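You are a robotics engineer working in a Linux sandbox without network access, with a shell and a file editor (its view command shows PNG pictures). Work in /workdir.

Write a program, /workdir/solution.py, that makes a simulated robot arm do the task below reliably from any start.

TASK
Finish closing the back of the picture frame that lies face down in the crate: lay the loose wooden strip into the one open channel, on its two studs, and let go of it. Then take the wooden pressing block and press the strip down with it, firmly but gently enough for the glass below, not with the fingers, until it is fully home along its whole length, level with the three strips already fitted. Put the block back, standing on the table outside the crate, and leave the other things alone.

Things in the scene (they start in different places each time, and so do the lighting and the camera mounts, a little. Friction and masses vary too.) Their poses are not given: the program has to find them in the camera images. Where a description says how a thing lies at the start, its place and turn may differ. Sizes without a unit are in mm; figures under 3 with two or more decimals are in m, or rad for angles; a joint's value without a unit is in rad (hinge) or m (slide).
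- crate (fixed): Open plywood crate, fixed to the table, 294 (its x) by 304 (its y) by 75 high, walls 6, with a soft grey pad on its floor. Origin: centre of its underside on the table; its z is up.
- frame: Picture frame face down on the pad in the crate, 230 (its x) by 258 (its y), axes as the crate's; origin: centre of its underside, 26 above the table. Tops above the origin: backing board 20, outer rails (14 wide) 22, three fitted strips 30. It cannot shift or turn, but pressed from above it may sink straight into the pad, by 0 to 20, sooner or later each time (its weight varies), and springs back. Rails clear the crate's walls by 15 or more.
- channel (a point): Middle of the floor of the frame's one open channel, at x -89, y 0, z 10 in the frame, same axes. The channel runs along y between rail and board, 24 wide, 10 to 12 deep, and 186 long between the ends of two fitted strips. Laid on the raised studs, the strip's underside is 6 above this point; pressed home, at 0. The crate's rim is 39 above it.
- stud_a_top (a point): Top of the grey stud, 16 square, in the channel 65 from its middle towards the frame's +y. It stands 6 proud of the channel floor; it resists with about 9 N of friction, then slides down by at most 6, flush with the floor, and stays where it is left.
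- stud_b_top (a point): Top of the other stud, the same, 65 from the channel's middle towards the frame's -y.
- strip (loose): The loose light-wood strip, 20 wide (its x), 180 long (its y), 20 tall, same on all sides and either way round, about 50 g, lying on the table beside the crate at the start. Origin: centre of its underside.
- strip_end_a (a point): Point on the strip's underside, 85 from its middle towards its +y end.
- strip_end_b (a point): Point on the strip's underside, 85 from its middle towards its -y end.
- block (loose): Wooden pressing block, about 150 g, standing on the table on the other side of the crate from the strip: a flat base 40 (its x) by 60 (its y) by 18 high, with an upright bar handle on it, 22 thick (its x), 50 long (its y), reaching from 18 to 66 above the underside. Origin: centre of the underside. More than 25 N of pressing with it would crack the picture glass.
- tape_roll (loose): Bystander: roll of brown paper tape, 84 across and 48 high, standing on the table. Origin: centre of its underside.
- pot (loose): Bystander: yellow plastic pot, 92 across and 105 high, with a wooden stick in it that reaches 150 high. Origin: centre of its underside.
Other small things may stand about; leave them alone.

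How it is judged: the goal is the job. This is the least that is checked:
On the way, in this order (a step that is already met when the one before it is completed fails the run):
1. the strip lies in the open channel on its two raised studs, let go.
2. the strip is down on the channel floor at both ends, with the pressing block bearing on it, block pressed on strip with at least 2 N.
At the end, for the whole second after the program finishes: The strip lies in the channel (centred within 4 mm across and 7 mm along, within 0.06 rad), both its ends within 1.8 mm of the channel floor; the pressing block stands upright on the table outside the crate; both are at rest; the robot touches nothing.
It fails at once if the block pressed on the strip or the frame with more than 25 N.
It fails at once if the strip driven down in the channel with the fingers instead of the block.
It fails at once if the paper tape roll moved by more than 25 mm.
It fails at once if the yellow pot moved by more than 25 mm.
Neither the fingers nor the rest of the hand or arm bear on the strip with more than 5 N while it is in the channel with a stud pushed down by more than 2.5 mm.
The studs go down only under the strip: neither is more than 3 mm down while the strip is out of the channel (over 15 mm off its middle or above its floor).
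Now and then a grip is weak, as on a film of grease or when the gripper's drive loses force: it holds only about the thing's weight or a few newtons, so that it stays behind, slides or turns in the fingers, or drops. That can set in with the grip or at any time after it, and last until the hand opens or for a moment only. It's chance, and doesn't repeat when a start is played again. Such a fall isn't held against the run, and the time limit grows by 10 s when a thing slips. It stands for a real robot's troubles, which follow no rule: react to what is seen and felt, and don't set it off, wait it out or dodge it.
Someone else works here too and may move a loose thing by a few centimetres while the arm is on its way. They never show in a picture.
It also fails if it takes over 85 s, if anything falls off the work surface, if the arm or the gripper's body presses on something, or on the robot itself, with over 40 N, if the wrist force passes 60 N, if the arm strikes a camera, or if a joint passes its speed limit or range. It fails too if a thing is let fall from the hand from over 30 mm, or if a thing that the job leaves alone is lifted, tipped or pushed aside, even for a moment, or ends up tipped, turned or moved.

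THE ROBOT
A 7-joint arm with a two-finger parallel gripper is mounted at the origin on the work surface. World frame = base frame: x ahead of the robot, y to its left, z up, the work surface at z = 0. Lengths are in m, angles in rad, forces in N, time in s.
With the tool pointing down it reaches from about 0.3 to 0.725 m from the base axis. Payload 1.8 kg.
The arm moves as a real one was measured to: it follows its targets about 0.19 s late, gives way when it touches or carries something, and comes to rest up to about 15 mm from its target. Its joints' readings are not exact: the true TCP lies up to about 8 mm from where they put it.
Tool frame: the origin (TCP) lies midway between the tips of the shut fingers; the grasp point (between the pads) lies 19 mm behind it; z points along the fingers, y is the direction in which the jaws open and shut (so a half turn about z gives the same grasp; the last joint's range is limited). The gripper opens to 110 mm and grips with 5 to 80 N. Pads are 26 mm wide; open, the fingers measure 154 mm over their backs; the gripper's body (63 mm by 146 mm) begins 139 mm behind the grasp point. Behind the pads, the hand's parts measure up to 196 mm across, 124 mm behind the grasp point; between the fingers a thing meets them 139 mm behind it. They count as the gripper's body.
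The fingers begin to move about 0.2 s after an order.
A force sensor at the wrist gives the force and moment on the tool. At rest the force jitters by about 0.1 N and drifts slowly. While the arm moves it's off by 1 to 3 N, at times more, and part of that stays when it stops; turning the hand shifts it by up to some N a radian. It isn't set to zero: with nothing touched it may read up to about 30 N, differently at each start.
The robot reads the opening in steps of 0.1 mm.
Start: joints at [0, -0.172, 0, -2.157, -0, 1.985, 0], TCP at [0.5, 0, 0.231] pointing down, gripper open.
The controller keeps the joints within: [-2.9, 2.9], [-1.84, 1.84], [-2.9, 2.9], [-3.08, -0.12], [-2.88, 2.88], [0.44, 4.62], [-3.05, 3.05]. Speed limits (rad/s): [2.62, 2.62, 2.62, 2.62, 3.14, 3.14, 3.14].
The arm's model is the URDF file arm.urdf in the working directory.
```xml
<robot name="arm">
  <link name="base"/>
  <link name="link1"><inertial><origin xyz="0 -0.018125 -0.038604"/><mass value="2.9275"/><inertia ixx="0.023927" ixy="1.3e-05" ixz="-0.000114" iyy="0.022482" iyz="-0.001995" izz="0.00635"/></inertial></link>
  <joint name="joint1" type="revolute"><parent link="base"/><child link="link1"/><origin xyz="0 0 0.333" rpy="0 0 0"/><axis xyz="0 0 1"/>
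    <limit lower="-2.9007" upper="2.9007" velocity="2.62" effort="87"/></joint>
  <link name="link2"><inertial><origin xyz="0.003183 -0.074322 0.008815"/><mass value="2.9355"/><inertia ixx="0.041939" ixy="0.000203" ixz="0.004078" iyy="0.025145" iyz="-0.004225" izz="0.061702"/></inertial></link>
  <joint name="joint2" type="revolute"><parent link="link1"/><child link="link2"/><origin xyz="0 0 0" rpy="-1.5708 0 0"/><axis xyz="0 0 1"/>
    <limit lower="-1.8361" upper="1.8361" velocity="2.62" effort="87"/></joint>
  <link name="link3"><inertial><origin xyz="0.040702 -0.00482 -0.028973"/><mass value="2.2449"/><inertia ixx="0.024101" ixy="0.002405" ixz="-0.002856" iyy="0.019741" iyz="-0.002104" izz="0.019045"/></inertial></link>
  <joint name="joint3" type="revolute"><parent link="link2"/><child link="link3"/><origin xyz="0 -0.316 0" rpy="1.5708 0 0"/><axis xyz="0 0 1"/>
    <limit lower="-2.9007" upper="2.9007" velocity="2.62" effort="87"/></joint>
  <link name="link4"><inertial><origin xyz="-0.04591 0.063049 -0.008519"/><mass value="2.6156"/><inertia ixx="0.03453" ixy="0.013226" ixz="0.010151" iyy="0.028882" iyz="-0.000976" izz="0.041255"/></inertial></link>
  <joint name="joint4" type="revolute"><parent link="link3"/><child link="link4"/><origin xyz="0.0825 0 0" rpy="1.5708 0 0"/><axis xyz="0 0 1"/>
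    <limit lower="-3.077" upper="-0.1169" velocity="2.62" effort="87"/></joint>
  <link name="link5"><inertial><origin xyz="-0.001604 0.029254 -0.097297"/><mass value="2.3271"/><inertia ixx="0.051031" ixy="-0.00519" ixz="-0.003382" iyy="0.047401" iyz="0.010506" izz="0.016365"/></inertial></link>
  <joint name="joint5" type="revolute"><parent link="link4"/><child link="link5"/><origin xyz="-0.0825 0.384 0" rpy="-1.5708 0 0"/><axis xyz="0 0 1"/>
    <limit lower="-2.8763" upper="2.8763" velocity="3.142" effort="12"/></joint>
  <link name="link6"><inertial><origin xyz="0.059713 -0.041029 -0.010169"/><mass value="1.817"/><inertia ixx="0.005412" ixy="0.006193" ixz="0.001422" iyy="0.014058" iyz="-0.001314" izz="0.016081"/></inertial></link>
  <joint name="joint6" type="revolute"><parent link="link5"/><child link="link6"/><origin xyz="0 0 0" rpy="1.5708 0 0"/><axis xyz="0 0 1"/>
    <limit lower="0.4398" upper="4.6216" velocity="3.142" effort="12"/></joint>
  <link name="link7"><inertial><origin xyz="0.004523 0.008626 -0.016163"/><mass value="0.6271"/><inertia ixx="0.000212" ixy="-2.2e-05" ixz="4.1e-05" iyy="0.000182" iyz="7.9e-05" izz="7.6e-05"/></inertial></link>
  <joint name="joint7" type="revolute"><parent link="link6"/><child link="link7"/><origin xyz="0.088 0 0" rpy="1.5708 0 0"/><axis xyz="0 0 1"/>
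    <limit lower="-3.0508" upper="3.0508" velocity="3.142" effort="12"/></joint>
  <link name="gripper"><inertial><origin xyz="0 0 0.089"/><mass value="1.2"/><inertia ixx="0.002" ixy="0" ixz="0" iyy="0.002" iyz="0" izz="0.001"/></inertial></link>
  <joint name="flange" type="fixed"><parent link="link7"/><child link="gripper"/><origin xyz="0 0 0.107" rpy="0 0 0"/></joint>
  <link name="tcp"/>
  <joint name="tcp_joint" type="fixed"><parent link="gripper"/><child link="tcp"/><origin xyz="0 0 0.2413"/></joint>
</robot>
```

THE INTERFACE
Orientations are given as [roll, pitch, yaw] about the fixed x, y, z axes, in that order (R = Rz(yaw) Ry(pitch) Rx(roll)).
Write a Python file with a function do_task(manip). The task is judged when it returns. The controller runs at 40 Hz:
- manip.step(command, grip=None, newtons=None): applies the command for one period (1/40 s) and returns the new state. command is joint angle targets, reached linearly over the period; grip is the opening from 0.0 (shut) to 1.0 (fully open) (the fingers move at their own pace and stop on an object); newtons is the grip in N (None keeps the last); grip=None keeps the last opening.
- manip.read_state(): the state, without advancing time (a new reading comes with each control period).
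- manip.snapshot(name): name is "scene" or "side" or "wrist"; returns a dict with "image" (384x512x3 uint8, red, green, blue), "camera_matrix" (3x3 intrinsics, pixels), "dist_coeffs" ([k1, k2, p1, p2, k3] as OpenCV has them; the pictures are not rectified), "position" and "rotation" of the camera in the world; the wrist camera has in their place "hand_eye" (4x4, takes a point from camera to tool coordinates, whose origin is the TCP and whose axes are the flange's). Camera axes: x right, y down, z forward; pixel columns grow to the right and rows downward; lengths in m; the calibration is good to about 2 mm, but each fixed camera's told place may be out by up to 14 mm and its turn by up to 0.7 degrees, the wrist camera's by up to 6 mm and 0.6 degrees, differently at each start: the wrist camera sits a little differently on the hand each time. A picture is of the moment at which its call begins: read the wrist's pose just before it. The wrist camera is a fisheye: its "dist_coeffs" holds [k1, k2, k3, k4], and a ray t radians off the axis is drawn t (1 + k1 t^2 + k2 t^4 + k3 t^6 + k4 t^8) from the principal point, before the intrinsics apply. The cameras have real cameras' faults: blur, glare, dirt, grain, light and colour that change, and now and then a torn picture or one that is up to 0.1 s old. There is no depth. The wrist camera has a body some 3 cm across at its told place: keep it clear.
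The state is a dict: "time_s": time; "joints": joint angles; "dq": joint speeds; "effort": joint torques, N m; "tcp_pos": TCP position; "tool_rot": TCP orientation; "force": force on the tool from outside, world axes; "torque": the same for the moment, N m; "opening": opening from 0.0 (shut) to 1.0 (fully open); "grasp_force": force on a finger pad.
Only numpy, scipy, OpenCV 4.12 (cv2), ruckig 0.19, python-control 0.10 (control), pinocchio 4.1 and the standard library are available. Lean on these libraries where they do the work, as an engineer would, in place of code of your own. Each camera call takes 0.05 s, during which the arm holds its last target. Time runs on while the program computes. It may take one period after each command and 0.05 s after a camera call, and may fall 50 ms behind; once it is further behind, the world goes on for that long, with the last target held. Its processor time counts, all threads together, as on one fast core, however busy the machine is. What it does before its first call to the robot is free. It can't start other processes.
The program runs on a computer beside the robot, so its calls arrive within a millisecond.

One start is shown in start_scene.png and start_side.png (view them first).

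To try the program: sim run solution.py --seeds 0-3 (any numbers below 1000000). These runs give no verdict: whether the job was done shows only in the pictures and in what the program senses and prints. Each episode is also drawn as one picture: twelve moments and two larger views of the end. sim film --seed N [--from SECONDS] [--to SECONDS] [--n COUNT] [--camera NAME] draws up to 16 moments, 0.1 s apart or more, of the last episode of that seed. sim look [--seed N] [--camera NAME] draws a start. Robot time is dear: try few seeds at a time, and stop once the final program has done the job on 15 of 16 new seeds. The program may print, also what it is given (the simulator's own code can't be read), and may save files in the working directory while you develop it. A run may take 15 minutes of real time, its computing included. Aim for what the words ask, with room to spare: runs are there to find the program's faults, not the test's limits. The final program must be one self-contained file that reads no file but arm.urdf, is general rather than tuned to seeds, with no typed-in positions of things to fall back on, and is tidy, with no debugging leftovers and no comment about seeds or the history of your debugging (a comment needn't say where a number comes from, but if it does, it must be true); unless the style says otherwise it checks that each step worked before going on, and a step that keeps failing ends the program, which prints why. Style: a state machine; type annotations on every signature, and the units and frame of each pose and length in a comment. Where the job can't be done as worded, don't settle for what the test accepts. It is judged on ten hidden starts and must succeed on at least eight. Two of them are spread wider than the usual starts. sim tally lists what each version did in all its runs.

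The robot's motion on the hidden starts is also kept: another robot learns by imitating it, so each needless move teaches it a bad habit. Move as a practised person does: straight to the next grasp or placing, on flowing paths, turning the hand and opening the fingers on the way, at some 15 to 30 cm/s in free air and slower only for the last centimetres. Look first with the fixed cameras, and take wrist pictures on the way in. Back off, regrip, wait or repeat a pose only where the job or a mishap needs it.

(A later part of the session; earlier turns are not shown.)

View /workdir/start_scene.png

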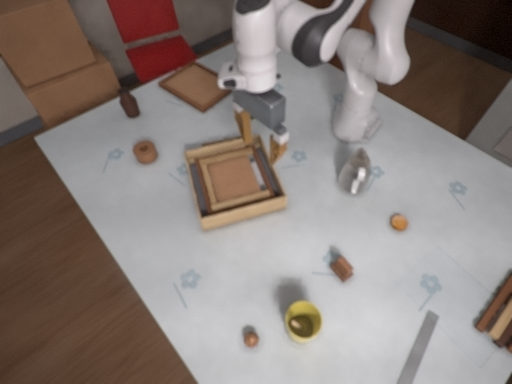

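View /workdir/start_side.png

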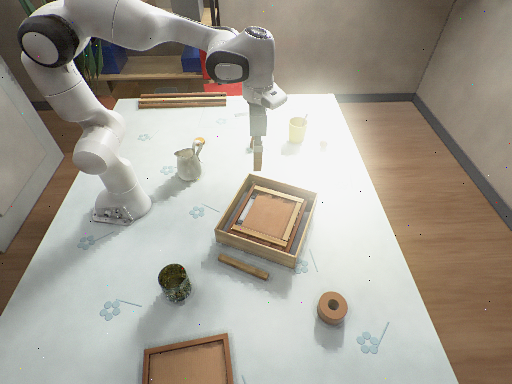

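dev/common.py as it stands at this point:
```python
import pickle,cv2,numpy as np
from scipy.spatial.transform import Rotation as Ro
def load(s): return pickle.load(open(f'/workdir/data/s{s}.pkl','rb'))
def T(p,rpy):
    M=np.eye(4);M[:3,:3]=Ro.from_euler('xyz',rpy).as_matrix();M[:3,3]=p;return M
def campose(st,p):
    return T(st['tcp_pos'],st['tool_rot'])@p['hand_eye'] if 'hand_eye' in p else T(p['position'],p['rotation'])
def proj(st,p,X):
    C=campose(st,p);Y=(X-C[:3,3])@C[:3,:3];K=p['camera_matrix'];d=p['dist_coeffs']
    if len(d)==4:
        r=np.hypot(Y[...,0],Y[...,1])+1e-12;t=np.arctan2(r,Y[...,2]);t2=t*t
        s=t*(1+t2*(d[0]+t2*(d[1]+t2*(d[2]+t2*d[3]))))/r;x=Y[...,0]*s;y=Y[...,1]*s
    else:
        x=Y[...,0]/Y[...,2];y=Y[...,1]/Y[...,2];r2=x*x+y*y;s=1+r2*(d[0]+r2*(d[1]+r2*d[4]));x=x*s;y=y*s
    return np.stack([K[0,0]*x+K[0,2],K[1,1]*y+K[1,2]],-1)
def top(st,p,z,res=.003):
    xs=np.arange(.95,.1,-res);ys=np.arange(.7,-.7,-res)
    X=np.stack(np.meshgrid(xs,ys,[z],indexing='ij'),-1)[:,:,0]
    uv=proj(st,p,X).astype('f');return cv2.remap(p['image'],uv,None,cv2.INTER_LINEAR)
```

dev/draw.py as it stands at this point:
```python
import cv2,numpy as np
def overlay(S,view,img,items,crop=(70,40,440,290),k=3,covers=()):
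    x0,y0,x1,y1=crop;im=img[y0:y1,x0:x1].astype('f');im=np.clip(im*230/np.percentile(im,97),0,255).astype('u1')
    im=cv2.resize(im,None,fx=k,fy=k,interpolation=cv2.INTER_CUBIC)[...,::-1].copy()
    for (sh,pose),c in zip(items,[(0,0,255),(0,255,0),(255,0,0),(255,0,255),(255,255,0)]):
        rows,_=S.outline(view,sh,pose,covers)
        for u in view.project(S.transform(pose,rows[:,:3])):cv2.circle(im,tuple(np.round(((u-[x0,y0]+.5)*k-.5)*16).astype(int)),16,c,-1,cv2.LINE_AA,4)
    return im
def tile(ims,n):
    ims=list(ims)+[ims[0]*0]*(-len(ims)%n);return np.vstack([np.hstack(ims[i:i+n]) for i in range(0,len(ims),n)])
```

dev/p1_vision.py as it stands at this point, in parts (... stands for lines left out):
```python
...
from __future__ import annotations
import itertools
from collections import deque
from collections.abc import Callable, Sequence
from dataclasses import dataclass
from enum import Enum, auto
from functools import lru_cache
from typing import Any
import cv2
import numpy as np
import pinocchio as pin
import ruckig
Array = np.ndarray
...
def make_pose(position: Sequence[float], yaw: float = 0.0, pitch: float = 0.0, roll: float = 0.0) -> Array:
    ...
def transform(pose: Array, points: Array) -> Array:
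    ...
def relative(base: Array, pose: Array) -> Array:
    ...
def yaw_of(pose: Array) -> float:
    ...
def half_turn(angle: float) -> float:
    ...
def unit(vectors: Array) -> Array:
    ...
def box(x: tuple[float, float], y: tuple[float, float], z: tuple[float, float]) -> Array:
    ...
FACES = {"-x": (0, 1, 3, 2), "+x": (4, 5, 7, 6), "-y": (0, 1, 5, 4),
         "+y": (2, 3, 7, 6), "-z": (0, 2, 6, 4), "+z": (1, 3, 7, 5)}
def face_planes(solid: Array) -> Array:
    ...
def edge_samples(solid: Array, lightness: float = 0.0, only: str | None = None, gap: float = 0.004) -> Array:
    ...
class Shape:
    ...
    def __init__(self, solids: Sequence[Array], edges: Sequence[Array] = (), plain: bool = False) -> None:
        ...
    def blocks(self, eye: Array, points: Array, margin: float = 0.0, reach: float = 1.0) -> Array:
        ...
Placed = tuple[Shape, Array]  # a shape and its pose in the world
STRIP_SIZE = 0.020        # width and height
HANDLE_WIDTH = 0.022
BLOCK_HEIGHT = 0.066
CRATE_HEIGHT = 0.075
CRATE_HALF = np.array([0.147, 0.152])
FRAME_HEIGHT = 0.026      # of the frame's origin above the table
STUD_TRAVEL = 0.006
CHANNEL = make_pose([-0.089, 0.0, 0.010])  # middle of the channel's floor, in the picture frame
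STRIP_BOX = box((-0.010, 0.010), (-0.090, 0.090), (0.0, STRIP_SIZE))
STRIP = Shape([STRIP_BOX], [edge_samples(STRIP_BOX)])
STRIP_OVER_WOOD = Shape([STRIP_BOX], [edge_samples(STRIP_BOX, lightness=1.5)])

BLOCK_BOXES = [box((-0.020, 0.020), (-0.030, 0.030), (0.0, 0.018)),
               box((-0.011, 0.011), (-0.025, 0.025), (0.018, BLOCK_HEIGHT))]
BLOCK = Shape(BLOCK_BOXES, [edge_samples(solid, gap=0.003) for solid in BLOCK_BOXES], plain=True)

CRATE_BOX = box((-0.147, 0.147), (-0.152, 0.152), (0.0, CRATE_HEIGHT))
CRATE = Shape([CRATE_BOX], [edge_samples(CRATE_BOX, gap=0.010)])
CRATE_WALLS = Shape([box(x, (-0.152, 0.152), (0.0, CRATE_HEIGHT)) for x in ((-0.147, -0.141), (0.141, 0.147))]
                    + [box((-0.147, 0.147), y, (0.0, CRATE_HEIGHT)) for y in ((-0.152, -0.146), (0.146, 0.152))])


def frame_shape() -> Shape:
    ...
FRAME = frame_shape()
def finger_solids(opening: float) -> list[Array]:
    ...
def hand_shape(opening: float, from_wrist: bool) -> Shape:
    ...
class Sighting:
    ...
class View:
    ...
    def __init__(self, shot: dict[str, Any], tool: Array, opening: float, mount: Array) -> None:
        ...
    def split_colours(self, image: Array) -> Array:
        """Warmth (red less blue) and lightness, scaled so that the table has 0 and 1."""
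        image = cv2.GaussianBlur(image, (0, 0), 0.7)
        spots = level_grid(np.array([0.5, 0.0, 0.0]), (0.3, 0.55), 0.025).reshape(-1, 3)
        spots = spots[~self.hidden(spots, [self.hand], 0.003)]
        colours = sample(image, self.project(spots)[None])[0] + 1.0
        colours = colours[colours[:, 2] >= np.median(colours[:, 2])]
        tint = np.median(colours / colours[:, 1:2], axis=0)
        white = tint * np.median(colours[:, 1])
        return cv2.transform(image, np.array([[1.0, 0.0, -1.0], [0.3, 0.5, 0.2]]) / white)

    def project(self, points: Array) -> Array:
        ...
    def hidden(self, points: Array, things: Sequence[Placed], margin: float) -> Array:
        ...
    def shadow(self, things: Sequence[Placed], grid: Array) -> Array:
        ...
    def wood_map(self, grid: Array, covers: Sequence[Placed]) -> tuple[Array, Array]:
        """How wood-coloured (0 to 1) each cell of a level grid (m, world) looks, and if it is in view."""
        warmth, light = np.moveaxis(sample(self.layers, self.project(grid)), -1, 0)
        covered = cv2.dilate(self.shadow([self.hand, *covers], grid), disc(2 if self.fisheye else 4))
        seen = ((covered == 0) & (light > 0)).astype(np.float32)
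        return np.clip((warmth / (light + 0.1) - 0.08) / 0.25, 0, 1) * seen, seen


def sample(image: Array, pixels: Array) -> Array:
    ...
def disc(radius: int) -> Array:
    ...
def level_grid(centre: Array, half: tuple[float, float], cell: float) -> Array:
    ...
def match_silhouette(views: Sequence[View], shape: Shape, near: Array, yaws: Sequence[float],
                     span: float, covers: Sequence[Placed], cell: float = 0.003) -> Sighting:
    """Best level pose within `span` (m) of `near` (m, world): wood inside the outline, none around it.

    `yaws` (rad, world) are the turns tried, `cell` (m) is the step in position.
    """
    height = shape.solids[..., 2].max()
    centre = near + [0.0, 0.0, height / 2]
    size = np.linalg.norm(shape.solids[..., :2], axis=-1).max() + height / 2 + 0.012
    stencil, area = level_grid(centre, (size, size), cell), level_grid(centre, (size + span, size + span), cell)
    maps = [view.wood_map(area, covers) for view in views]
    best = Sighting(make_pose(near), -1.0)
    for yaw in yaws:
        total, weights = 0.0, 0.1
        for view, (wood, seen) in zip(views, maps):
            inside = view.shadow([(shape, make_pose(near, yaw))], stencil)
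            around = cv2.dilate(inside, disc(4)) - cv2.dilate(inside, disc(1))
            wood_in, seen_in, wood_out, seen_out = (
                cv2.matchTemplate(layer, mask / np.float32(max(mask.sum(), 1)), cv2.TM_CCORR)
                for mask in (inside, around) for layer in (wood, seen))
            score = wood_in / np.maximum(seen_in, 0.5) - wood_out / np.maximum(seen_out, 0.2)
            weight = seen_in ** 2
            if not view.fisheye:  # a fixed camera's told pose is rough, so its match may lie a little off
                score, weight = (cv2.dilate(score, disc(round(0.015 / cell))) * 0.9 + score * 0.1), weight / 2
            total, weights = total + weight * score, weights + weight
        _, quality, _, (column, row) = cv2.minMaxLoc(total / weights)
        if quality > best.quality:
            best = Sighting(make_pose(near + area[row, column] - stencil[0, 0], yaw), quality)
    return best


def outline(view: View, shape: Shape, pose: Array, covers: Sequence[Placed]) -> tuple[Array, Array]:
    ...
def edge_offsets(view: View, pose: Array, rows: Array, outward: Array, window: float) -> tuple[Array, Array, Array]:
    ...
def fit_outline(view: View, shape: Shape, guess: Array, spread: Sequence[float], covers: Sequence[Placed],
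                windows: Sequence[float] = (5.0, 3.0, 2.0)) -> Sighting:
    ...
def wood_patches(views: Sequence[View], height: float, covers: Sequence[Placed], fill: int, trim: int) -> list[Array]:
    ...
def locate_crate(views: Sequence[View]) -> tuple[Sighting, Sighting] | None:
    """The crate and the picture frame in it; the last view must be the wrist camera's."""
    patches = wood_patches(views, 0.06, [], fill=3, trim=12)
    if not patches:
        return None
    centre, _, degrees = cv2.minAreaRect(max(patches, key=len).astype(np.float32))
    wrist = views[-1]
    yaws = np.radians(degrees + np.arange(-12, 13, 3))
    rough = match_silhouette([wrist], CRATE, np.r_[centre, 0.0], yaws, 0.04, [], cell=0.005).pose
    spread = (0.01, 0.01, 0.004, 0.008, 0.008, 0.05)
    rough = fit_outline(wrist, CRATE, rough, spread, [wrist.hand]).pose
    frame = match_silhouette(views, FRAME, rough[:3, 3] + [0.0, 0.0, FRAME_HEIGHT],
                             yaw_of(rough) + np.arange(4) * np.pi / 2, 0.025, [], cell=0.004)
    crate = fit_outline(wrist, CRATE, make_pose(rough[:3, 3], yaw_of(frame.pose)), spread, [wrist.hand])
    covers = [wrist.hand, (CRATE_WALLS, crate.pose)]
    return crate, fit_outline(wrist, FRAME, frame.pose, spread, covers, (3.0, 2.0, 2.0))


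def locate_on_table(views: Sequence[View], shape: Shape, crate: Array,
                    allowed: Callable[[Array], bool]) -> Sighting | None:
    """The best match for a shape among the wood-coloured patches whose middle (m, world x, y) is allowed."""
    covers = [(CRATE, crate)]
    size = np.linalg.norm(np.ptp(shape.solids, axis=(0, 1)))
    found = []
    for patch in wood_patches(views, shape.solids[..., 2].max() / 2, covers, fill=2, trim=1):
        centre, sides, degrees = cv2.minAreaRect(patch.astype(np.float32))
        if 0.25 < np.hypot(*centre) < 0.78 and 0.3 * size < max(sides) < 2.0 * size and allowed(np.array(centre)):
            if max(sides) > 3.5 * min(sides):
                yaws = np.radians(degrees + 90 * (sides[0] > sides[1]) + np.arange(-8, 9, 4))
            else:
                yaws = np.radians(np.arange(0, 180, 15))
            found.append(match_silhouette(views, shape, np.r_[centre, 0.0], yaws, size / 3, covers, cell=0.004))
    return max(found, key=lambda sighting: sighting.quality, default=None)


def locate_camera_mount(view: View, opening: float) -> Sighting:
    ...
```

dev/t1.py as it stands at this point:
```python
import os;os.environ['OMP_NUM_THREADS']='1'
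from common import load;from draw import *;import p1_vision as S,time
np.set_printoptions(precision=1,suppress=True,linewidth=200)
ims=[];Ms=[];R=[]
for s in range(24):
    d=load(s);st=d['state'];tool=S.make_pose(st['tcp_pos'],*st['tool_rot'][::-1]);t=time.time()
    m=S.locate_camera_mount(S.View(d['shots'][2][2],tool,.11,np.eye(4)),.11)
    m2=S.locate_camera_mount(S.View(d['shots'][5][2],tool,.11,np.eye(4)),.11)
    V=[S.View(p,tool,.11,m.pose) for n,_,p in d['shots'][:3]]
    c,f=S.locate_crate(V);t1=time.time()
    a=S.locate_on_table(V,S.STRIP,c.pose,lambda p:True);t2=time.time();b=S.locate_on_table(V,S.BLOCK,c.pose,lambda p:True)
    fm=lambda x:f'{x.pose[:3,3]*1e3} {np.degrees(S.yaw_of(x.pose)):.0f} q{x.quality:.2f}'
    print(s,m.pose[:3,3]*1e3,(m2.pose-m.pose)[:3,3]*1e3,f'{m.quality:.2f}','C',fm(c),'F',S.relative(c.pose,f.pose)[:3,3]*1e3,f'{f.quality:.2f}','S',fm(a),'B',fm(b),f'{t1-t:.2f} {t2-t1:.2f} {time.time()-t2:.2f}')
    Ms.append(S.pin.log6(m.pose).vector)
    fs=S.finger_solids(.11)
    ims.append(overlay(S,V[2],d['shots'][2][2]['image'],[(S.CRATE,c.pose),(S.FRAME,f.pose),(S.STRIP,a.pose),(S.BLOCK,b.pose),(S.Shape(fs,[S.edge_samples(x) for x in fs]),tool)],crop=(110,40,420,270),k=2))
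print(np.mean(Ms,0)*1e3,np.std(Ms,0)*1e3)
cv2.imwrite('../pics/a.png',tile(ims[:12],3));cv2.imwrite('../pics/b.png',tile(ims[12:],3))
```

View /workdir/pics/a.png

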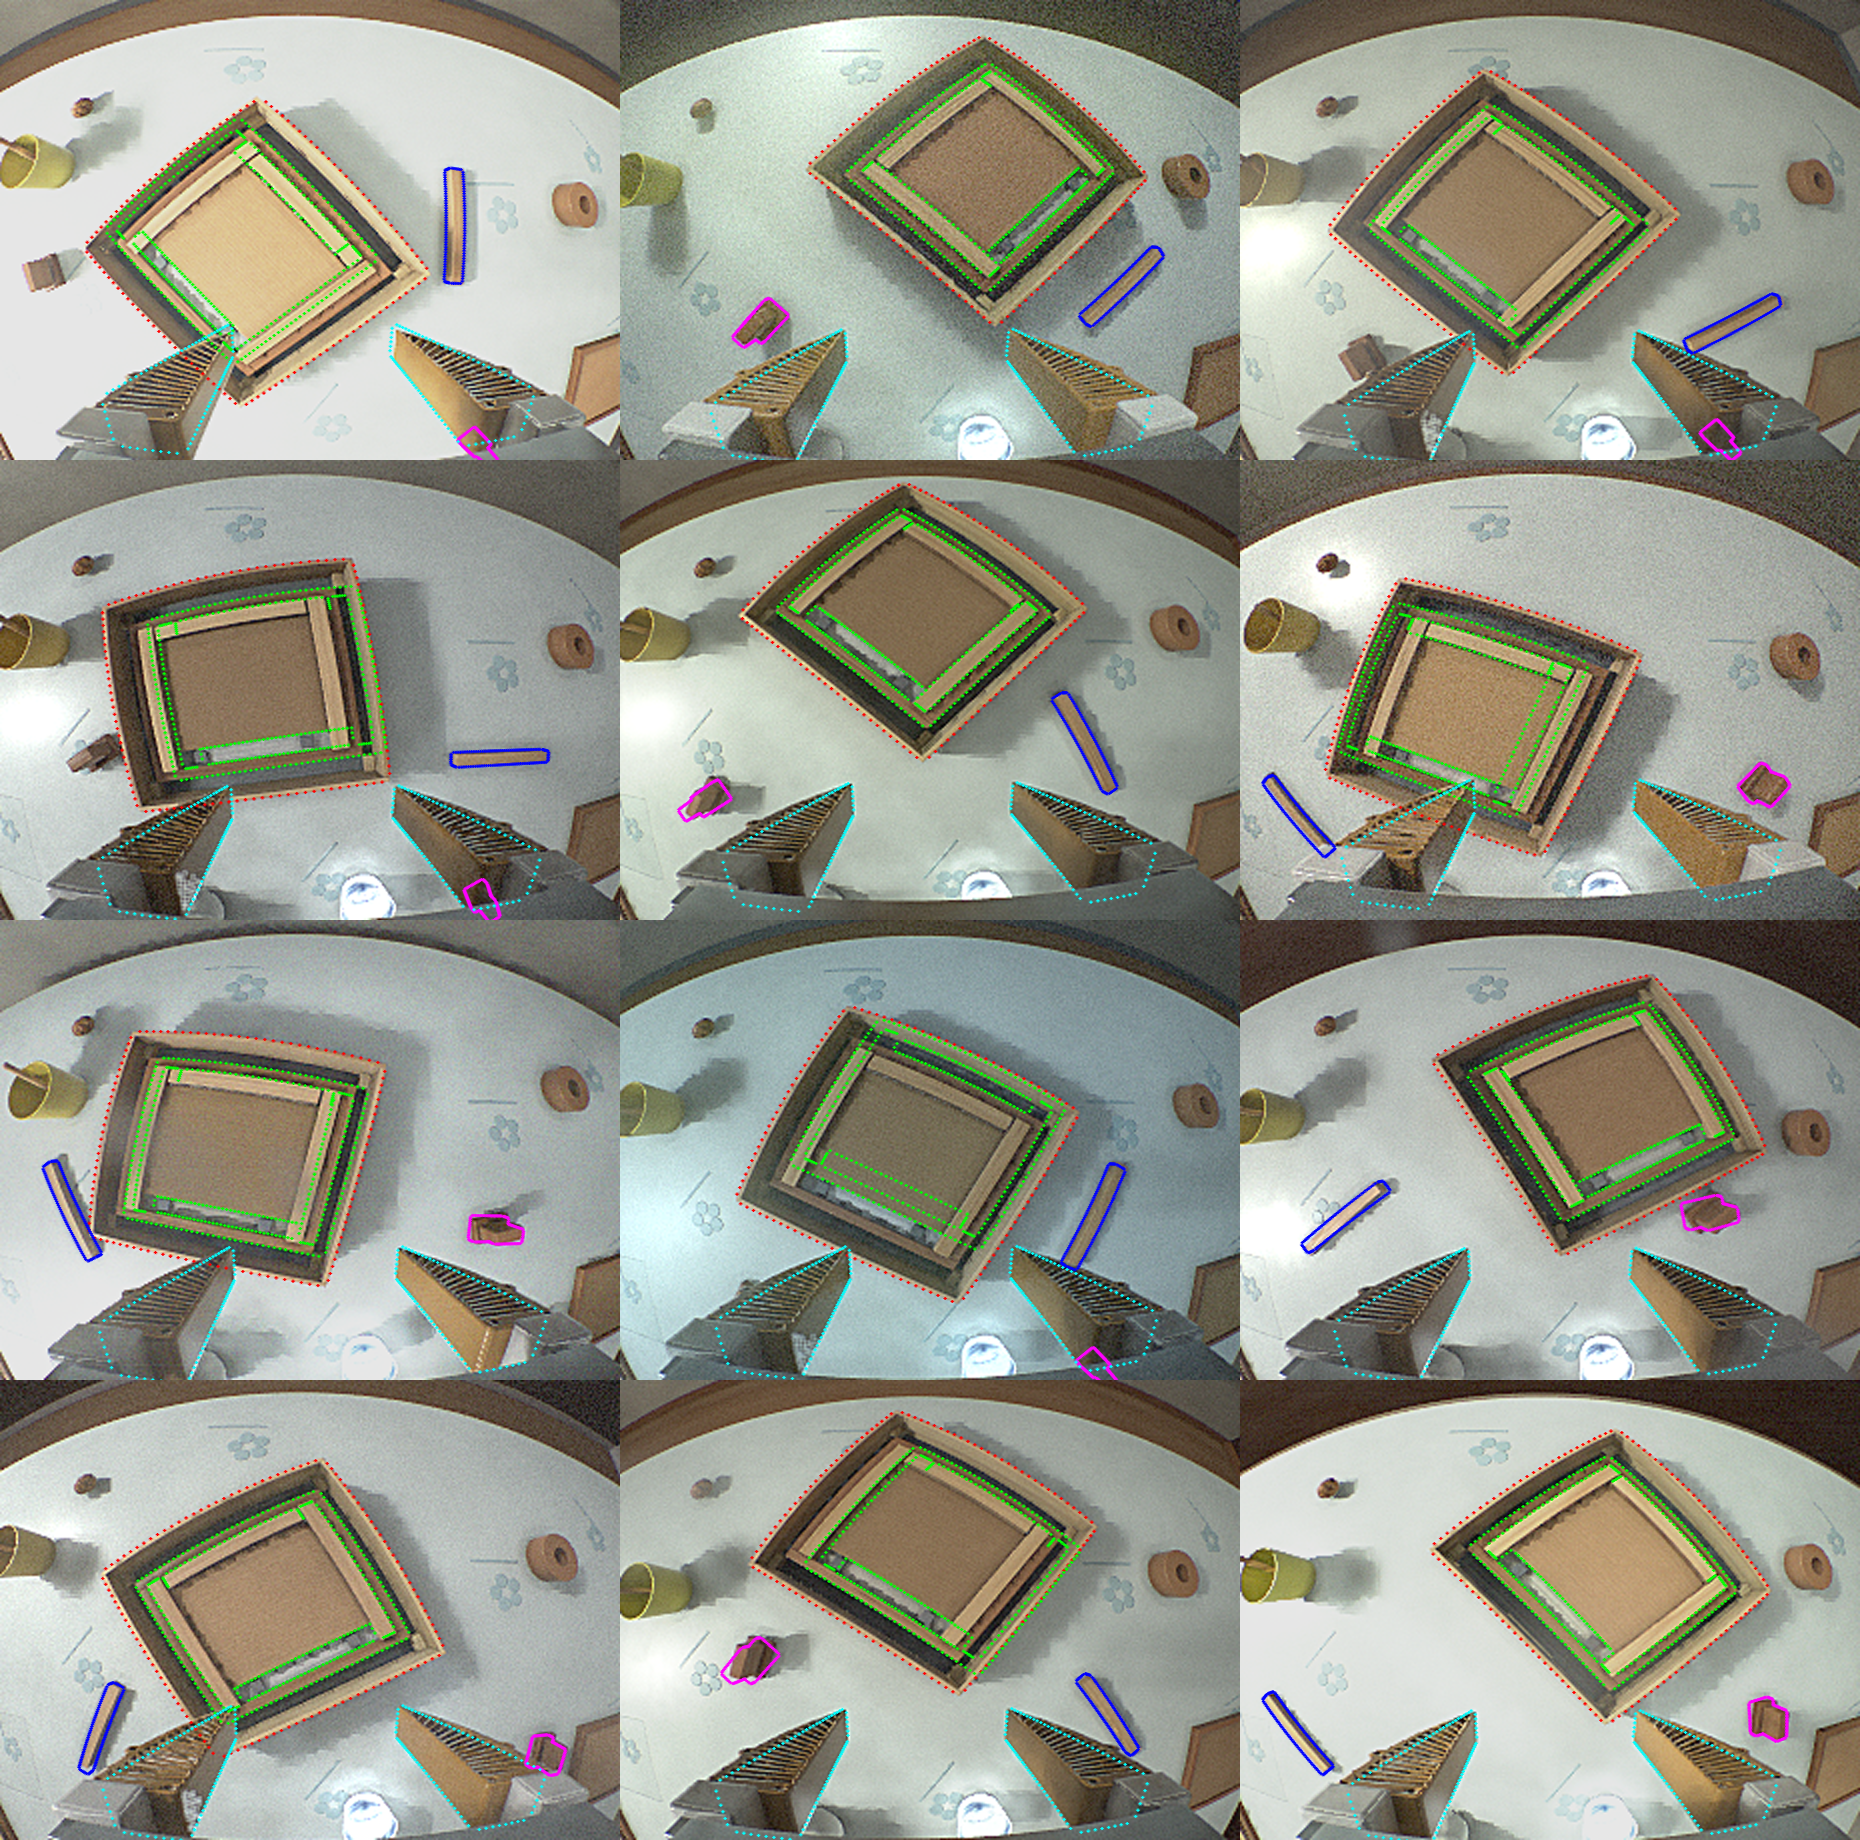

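```bash
cd /workdir/dev; python3 - <<'E'
s=open('p1_vision.py').read()
def rep(a,b):
    global s
    assert s.count(a)==1,a
    s=s.replace(a,b)
a=s.index("    spread = (0.01, 0.01, 0.004, 0.008");b=s.index("def locate_on_table")
s=s[:a]+'''    spread = (0.01, 0.01, 0.006, 0.02, 0.02, 0.05)
    rough = fit_outline(wrist, CRATE, rough, spread, [wrist.hand]).pose
    options = []
    for quarter in range(4):
        crate = fit_outline(wrist, CRATE, rough @ make_pose([0, 0, 0], quarter * np.pi / 2), spread, [wrist.hand])
        frame = fit_outline(wrist, FRAME, crate.pose @ make_pose([0, 0, FRAME_HEIGHT]), spread,
                            [wrist.hand, (CRATE_WALLS, crate.pose)], (3.0, 2.0))
        options.append((crate, frame))
    return max(options, key=lambda option: option[0].quality + option[1].quality)


'''+s[b:]
rep('"""Warmth (red less blue) and lightness, scaled so that the table has 0 and 1."""','"""Warmth (red less blue), lightness and redness (red less green); the table has 0, 1 and 0."""')
rep("[0.3, 0.5, 0.2]]","[0.3, 0.5, 0.2], [1.0, -1.0, 0.0]]")
rep("warmth, light = np","warmth, light, redness = np")
rep("np.clip((warmth / (light + 0.1) - 0.08) / 0.25, 0, 1)","np.clip((np.minimum(warmth, 3 * redness) / (light + 0.1) - 0.08) / 0.25, 0, 1)")
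rep("total, weights = 0.0, 0.1","total, weights = 0.0, 0.1 * len(views)")
rep("CRATE_BOX = ",'''TAPE_ROLL = Shape([transform(make_pose([0, 0, 0], turn), box((-0.041, 0.041), (-0.011, 0.011), (0.0, 0.048)))
                   for turn in np.arange(6) * np.pi / 6])

CRATE_BOX = ''')
rep("0.3 * size < max(sides) < 2.0 * size","0.45 * size < max(sides) < size + 0.12")
rep('''            found.append(match_silhouette(views, shape, np.r_[centre, 0.0], yaws, size / 3, covers, cell=0.004))
''','''            match = match_silhouette(views, shape, np.r_[centre, 0.0], yaws, 0.025 + abs(max(sides) - size) / 2,
                                     covers, cell=0.004)
            rival = match_silhouette(views, TAPE_ROLL, match.pose[:3, 3], [0.0], 0.03, covers, cell=0.004)
            DBG.append((np.round(centre,2),round(match.quality,2),round(rival.quality,2)))
            if match.quality > rival.quality:
                found.append(match)
''')
open('p1_vision.py','w').write(s)
t=open('t1.py').read().replace("    a=S.locate_on","    S.DBG=[];a=S.locate_on").replace("    Ms.app","    print('      tilt',c.pose[:2,2]*1e3,*[f'{p*100}{a}/{b}' for p,a,b in S.DBG]);Ms.app")
open('t1.py','w').write(t)
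E
python3 t1.py
```

```text
0 [-1.4  0.6 -2.4] [ 0.2  0.3 -0.2] 0.47 C [560.7  63.8   4.8] -50 q0.95 F [-1.7  1.3 28.5] 0.88 S [ 609.5 -210.5    0. ] 90 q0.68 B [537.7 398.    0. ] 105 q0.47 0.10 0.21 0.22
      tilt [-28.1  30.1] [ 29. -62.]0.18/0.22 [53. 41.]0.18/0.25 [ 60. -20.]0.68/0.18 [ 20. -32.]0.1/0.06 [23. 38.]0.39/0.22 [53. 40.]0.47/0.27 [ 60. -20.]0.28/0.22
1 [0.7 4.3 2.3] [0.  0.  0.1] 0.76 C [683.1 -83.6   5.4] 46 q1.00 F [-0.2 -0.  26.1] 1.00 S [ 520.5 -304.7    0. ] 43 q0.69 B [460.8 217.3   0. ] 45 q0.65 0.10 0.14 0.21
      tilt [-15.6  18.9] [ 30. -63.]0.19/0.28 [ 52. -30.]0.69/0.2 [ 21. -32.]0.22/0.15 [25. 38.]0.35/0.19 [47. 22.]0.65/0.35 [ 51. -27.]0.29/0.21
2 [ 2.6 -0.7  0.2] [ 0.1 -0.   0.6] 0.67 C [614.4  57.2   3.1] -42 q1.00 F [-0.3 -0.3 25.3] 0.90 S [ 459. -291.    0.] 27 q0.63 B [393.2 265.7   0. ] 105 q0.39 0.09 0.13 0.25
      tilt [-13.7  20.4] [ 31. -62.]0.18/0.17 [ 46. -26.]0.63/0.2 [15. 70.]0.13/0.1 [ 22. -31.]0.24/0.16 [25. 40.]0.34/0.19 [40. 27.]0.39/0.27 [ 47. -28.]0.31/0.2
3 [-1.8  0.2  1.9] [-0.   0.1  0.4] 0.76 C [599.7  74.4   3.8] 9 q1.00 F [-0.  -0.2 26.1] 1.00 S [ 497.4 -302.     0. ] 3 q0.65 B [506.2 281.3   0. ] 15 q0.53 0.09 0.12 0.21
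      tilt [-12.7   9.1] [ 30. -62.]0.18/0.33 [ 50. -29.]0.65/0.2 [ 22. -32.]0.31/0.21 [25. 38.]0.33/0.18 [51. 29.]0.53/0.27 [ 50. -29.]0.37/0.2
4 [-2.9  0.2 -2.5] [-0. -0. -0.] 0.73 C [709.1  12.3   4.5] -43 q1.00 F [ 0.1  0.  25.4] 0.99 S [ 514.  -235.7    0. ] 124 q0.70 B [424. 326.   0.] 30 q0.46 0.09 0.20 0.22
      tilt [-1.5  7.6] [ 29. -62.]0.17/0.35 [ 20. -32.]0.07/0.11 [ 51. -23.]0.7/0.21 [ 21. -34.]0.15/0.11 [23. 40.]0.32/0.18 [42. 33.]0.46/0.27 [ 51. -23.]0.34/0.22
5 [-5.6 -1.  -0.8] [-0.   0.  -0.1] 0.66 C [557.   88.2   1. ] -22 q1.00 F [-0.1 -0.1 25.6] 0.91 S [383.8 408.4   0. ] 129 q0.50 B [ 447.1 -338.8    0. ] 45 q0.66 0.09 0.21 0.31
      tilt [-19.2  15.3] [ 29. -62.]0.19/0.25 [38. 42.]0.5/0.15 [ 44. -35.]0.22/0.39 [ 21. -32.]0.21/0.15 [24. 39.]0.35/0.2 [38. 41.]0.23/0.17 [ 45. -33.]0.66/0.39 [ 67. -39.]0.53/0.73
6 [-1.6 -1.7  4.2] [ 0.1 -0.1 -1.2] 0.68 C [592.8  92.3   3. ] -13 q1.00 F [-0.2 -0.2 26.4] 0.94 S [511.8 354.6   0. ] 114 q0.47 B [ 478.5 -272.     0. ] -0 q0.68 0.09 0.22 0.24
      tilt [-15.6  13.4] [ 30. -62.]0.18/0.22 [52. 36.]0.47/0.13 [ 48. -28.]0.3/0.36 [15. 71.]0.15/0.14 [25. 40.]0.31/0.17 [32. 71.]0.21/0.23 [52. 35.]0.24/0.15 [ 48. -26.]0.68/0.36
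7 [-1.3  1.6  1.4] [-0.   0.   0.1] 0.77 C [590.8  21.6   4.2] -28 q1.00 F [-0.2  0.3 25.4] 0.90 S [ 498.5 -248.5    0. ] 67 q0.66 B [219.3 410.2   0. ] 15 q0.34 0.09 0.12 0.19
      tilt [-12.   23.1] [ 29. -62.]0.18/0.23 [ 49. -23.]0.66/0.17 [15. 71.]0.03/0.06 [23. 41.]0.34/0.19 [33. 28.]0.27/0.15 [ 49. -23.]0.25/0.2
8 [-0.1  2.1  2.2] [-0.  0. -0.] 0.75 C [661.1 -79.6   6. ] 30 q1.00 F [-0.2  0.1 26.6] 0.99 S [496.2 289.4   0. ] 33 q0.41 B [ 506.1 -228.3    0. ] 15 q0.61 0.09 0.24 0.18
      tilt [-10.8  24.3] [12. 71.]0.17/0.06 [ 29. -63.]0.18/0.32 [50. 29.]0.41/0.13 [ 50. -23.]0.28/0.4 [26. 38.]0.31/0.17 [ 51. -23.]0.61/0.39 [ 66. -41.]0.55/0.72
9 [-1.9 -2.4  2.3] [ 0.  -0.  -0.3] 0.58 C [597.7  43.7   3.8] 29 q1.00 F [-0.2  0.  25.7] 0.99 S [403.6 313.9   0. ] 60 q0.47 B [ 356.8 -409.3    0. ] 90 q0.56 0.09 0.13 0.17
      tilt [-18.9  20.8] [ 29. -61.]0.17/0.2 [40. 32.]0.47/0.12 [23. 39.]0.41/0.23 [ 36. -40.]0.56/0.36 [41. 30.]0.21/0.13
10 [ 1.4  4.2 -1.3] [ 0. -0. -0.] 0.68 C [693.9  -7.4   5. ] -36 q1.00 F [-0.  -0.  25.7] 0.99 S [ 429.6 -293.6    0. ] 132 q0.52 B [525.5 227.9   0. ] 45 q0.57 0.09 0.13 0.27
      tilt [-7.  11.3] [ 29. -61.]0.18/0.2 [ 43. -27.]0.52/0.19 [25. 42.]0.33/0.19 [ 43. -26.]0.38/0.2 [53. 23.]0.57/0.32 [65. 41.]0.27/0.29 [ 68. -37.]0.5/0.62
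11 [ 2.8 -1.9 -1.1] [ 0.1 -0.   0.1] 0.73 C [659.2 -78.5   7.3] -49 q1.00 F [ 0.2  0.1 25. ] 0.98 S [396.8 411.6   0. ] 127 q0.55 B [ 431.2 -351.8    0. ] 105 q0.68 0.09 0.25 0.18
      tilt [ 1.3 13.9] [19. 72.]0.22/0.14 [ 30. -62.]0.18/0.34 [39. 41.]0.55/0.17 [ 42. -36.]0.25/0.4 [24. 39.]0.34/0.19 [39. 42.]0.24/0.18 [ 43. -35.]0.68/0.42
12 [-3.3  1.   3.5] [ 0.  -0.   0.2] 0.76 C [594.3   7.5   4.6] -33 q1.00 F [-0.3 -0.  26.2] 0.99 S [ 442.4 -417.7    0. ] 70 q0.61 B [396.5 381.    0. ] -0 q0.63 0.09 0.20 0.21
      tilt [-11.2  14.5] [ 29. -62.]0.18/0.34 [ 43. -40.]0.61/0.15 [39. 40.]0.3/0.37 [ 19. -31.]0.19/0.11 [24. 39.]0.35/0.2 [ 44. -40.]0.23/0.18 [39. 38.]0.63/0.38
13 [-1.8 -2.9  2. ] [-0.  0.  0.] 0.73 C [614.9  29.3   5.6] -25 q1.00 F [-0.2  0.1 25.7] 0.99 S [ 542.6 -210.6    0. ] 34 q0.66 B [513.  300.4   0. ] 30 q0.55 0.09 0.22 0.16
      tilt [-15.7  14.7] [ 29. -62.]0.19/0.3 [ 53. -19.]0.66/0.22 [50. 31.]0.31/0.3 [24. 40.]0.34/0.19 [51. 30.]0.55/0.29 [ 54. -20.]0.3/0.22
14 [ 0.7 -0.9  1.9] [ 0.1  0.  -0. ] 0.76 C [644.2  25.4   3.5] 37 q1.00 F [-0.1 -0.1 26.5] 0.98 S [460.9 388.6   0. ] 76 q0.50 B [ 557.5 -280.     0. ] 30 q0.62 0.08 0.26 0.24
      tilt [-14.2  14. ] [20. 71.]0.31/0.21 [ 30. -63.]0.18/0.3 [23. 39.]0.15/0.14 [46. 39.]0.5/0.16 [ 21. -33.]0.21/0.14 [25. 38.]0.34/0.19 [47. 38.]0.23/0.16 [ 56. -28.]0.62/0.37
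15 [-2.   5.8  3.9] [-0.  0. -0.] 0.77 C [685.8 -82.    5.4] -47 q1.00 F [ 0.9  0.1 25.5] 0.99 S [508.8 249.8   0. ] 97 q0.46 B [ 417.5 -277.     0. ] 45 q0.68 0.09 0.13 0.24
      tilt [-6.3 10.1] [ 29. -62.]0.18/0.18 [51. 26.]0.46/0.14 [ 21. -31.]0.3/0.19 [25. 40.]0.34/0.19 [ 42. -27.]0.68/0.47 [53. 25.]0.21/0.14
16 [1.6 1.1 3.6] [-0. -0.  0.] 0.74 C [ 604.4 -117.4    6.7] -16 q0.95 F [-0.2  0.3 26. ] 0.99 S [ 513.5 -357.3    0. ] 80 q0.57 B [536.5 375.8   0. ] 75 q0.54 0.10 0.13 0.25
      tilt [-0.4 20.2] [ 30. -63.]0.18/0.27 [ 51. -35.]0.57/0.12 [ 20. -34.]0.16/0.1 [24. 36.]0.24/0.14 [54. 37.]0.54/0.33 [ 56. -35.]0.23/0.18
17 [-4.9  1.3  1.8] [-0.1  0.   0.5] 0.70 C [686.6 -75.5   9.8] -14 q1.00 F [ 0.2  0.1 26.2] 0.98 S [439.2 245.4   0. ] 128 q0.45 B [ 514. -441.    0.] 45 q0.62 0.09 0.21 0.27
      tilt [-13.   24.4] [ 30. -62.]0.18/0.32 [44. 25.]0.45/0.13 [ 52. -44.]0.25/0.38 [ 8. 71.]0.05/0.05 [ 20. -32.]0.13/0.1 [25. 39.]0.29/0.17 [45. 25.]0.22/0.14 [ 52. -43.]0.62/0.39
18 [ 2.  -0.4  2.7] [ 0.1  0.1 -0.9] 0.70 C [626.7  55.7   5.3] -43 q1.00 F [-0.3 -0.3 25.4] 0.90 S [496.7 344.8   0. ] 44 q0.43 B [ 492.  -392.5    0. ] 165 q0.57 0.09 0.30 0.24
      tilt [-13.    8.8] [ 30. -62.]0.2/0.16 [49. 35.]0.43/0.13 [ 49. -37.]0.35/0.3 [ 67. -37.]0.24/0.59 [11. 72.]0.02/0.06 [25. 41.]0.34/0.19 [50. 35.]0.2/0.13 [ 49. -37.]0.57/0.3 [ 67. -36.]0.49/0.59
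19 [-0.3  3.7  0.5] [-0.  -0.   0.2] 0.73 C [623.4  12.7   5.2] -46 q1.00 F [-0.4  0.4 25.6] 0.96 S [505.7 349.3   0. ] 41 q0.49 B [ 383.  -229.5    0. ] 15 q0.42 0.09 0.20 0.15
      tilt [-14.5  12.8] [ 30. -62.]0.17/0.31 [ 39. -23.]0.22/0.18 [50. 36.]0.49/0.14 [23. 39.]0.34/0.19 [ 40. -24.]0.42/0.21 [50. 36.]0.23/0.14
20 [-1.7  0.   2.2] [0.1 0.  0.6] 0.78 C [636.1 -89.5   6.3] 2 q1.00 F [-0.4  0.3 26. ] 0.98 S [508.6 352.4   0. ] 95 q0.48 B [ 438.3 -342.4    0. ] 60 q0.68 0.10 0.24 0.17
      tilt [-8.5 17.7] [20. 70.]0.42/0.16 [ 30. -63.]0.18/0.34 [ 43. -35.]0.24/0.42 [50. 35.]0.48/0.13 [25. 38.]0.32/0.17 [ 44. -34.]0.68/0.41 [51. 34.]0.18/0.13
21 [-3.6 -0.3  2.3] [ 0.  -0.   0.1] 0.76 C [596.6  10.6   4. ] -42 q1.00 F [-0.5  0.3 26. ] 0.96 S [523.7 327.1   0. ] 49 q0.42 B [ 591.2 -421.9    0. ] 90 q0.66 0.09 0.25 0.30
      tilt [-13.2  17.8] [20. 71.]0.33/0.2 [ 29. -62.]0.18/0.22 [52. 34.]0.42/0.13 [ 58. -42.]0.26/0.3 [ 21. -32.]0.2/0.16 [24. 38.]0.34/0.19 [49. 36.]0.2/0.12 [54. 32.]0.2/0.13 [ 58. -41.]0.66/0.41
22 [-0.4 -0.8 -0.5] [-0.1 -0.  -0.2] 0.71 C [630.9 -52.4   5.5] 16 q1.00 F [-0.3  0.3 26.1] 1.00 S [494.5 370.5   0. ] 161 q0.38 B [ 369.9 -331.1    0. ] 15 q0.52 0.10 0.22 0.24
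      tilt [-19.3  21.2] [ 29. -62.]0.18/0.23 [ 36. -30.]0.25/0.29 [49. 38.]0.38/0.14 [ 20. -31.]0.29/0.19 [23. 40.]0.31/0.17 [ 36. -32.]0.52/0.29 [51. 39.]0.22/0.14
23 [-0.  -0.3  3.1] [ 0.  -0.   0.3] 0.73 C [696.5  32.8   7.2] -40 q1.00 F [-0.5 -0.2 25.6] 0.99 S [ 528.5 -289.5    0. ] 122 q0.57 B [495.5 283.    0. ] 30 q0.36 0.10 0.13 0.24
      tilt [1.4 8.2] [ 28. -63.]0.19/0.31 [ 52. -28.]0.57/0.19 [23. 40.]0.32/0.18 [ 52. -28.]0.29/0.2 [49. 30.]0.36/0.19 [ 67. -40.]0.53/0.66
[-0.9  0.5  1.4  0.6  0.3 -0.4] [2.2 2.2 1.9 1.3 0.5 0.8]
```

```bash
cd /workdir/dev; cat > t2.py <<'E'
from common import load;from draw import *;import p1_vision as S
ims=[]
for s,c in ((7,(.33,.28)),(2,(.39,.27)),(23,(.49,.29)),(19,(.38,-.23)),(9,(.23,.4)),(22,(.49,.37))):
    d=load(s);st=d['state'];tool=S.make_pose(st['tcp_pos'],*st['tool_rot'][::-1])
    m=S.locate_camera_mount(S.View(d['shots'][2][2],tool,.11,np.eye(4)),.11)
    for n,_,p in d['shots'][:3]:
        v=S.View(p,tool,.11,m.pose);g=S.level_grid(np.r_[c,.033],(.12,.12),.004);w,se=v.wood_map(g,[])
        ims+=[S.sample(p['image'],v.project(g))[...,::-1],(np.dstack([1-se,w,w])*255).astype('u1')]
        L=S.sample(v.layers,v.project(g));k=w>.7*w.max();print(s,n,np.median(L[k],0).round(2) if k.any() else '')
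cv2.imwrite('../pics/a.png',cv2.resize(tile(ims,6),None,fx=4,fy=4,interpolation=0))
E
python3 t2.py
```

View /workdir/pics/a.png

```text
7 scene [0.26 0.52 0.17]
7 side [0.33 0.89 0.15]
7 wrist [0.15 0.5  0.07]
2 scene [0.24 0.58 0.11]
2 side [0.23 0.36 0.14]
2 wrist [0.23 0.66 0.16]
23 scene [0.22 0.44 0.12]
23 side [0.14 0.37 0.07]
23 wrist [0.17 0.53 0.09]
19 scene [0.19 0.45 0.11]
19 side [0.21 0.46 0.14]
19 wrist [0.21 0.47 0.14]
9 scene [0.42 0.71 0.23]
9 side [0.33 0.73 0.19]
9 wrist [0.24 0.68 0.13]
22 scene [0.25 0.55 0.09]
22 side [0.35 0.76 0.11]
22 wrist [0.3  0.89 0.15]
```

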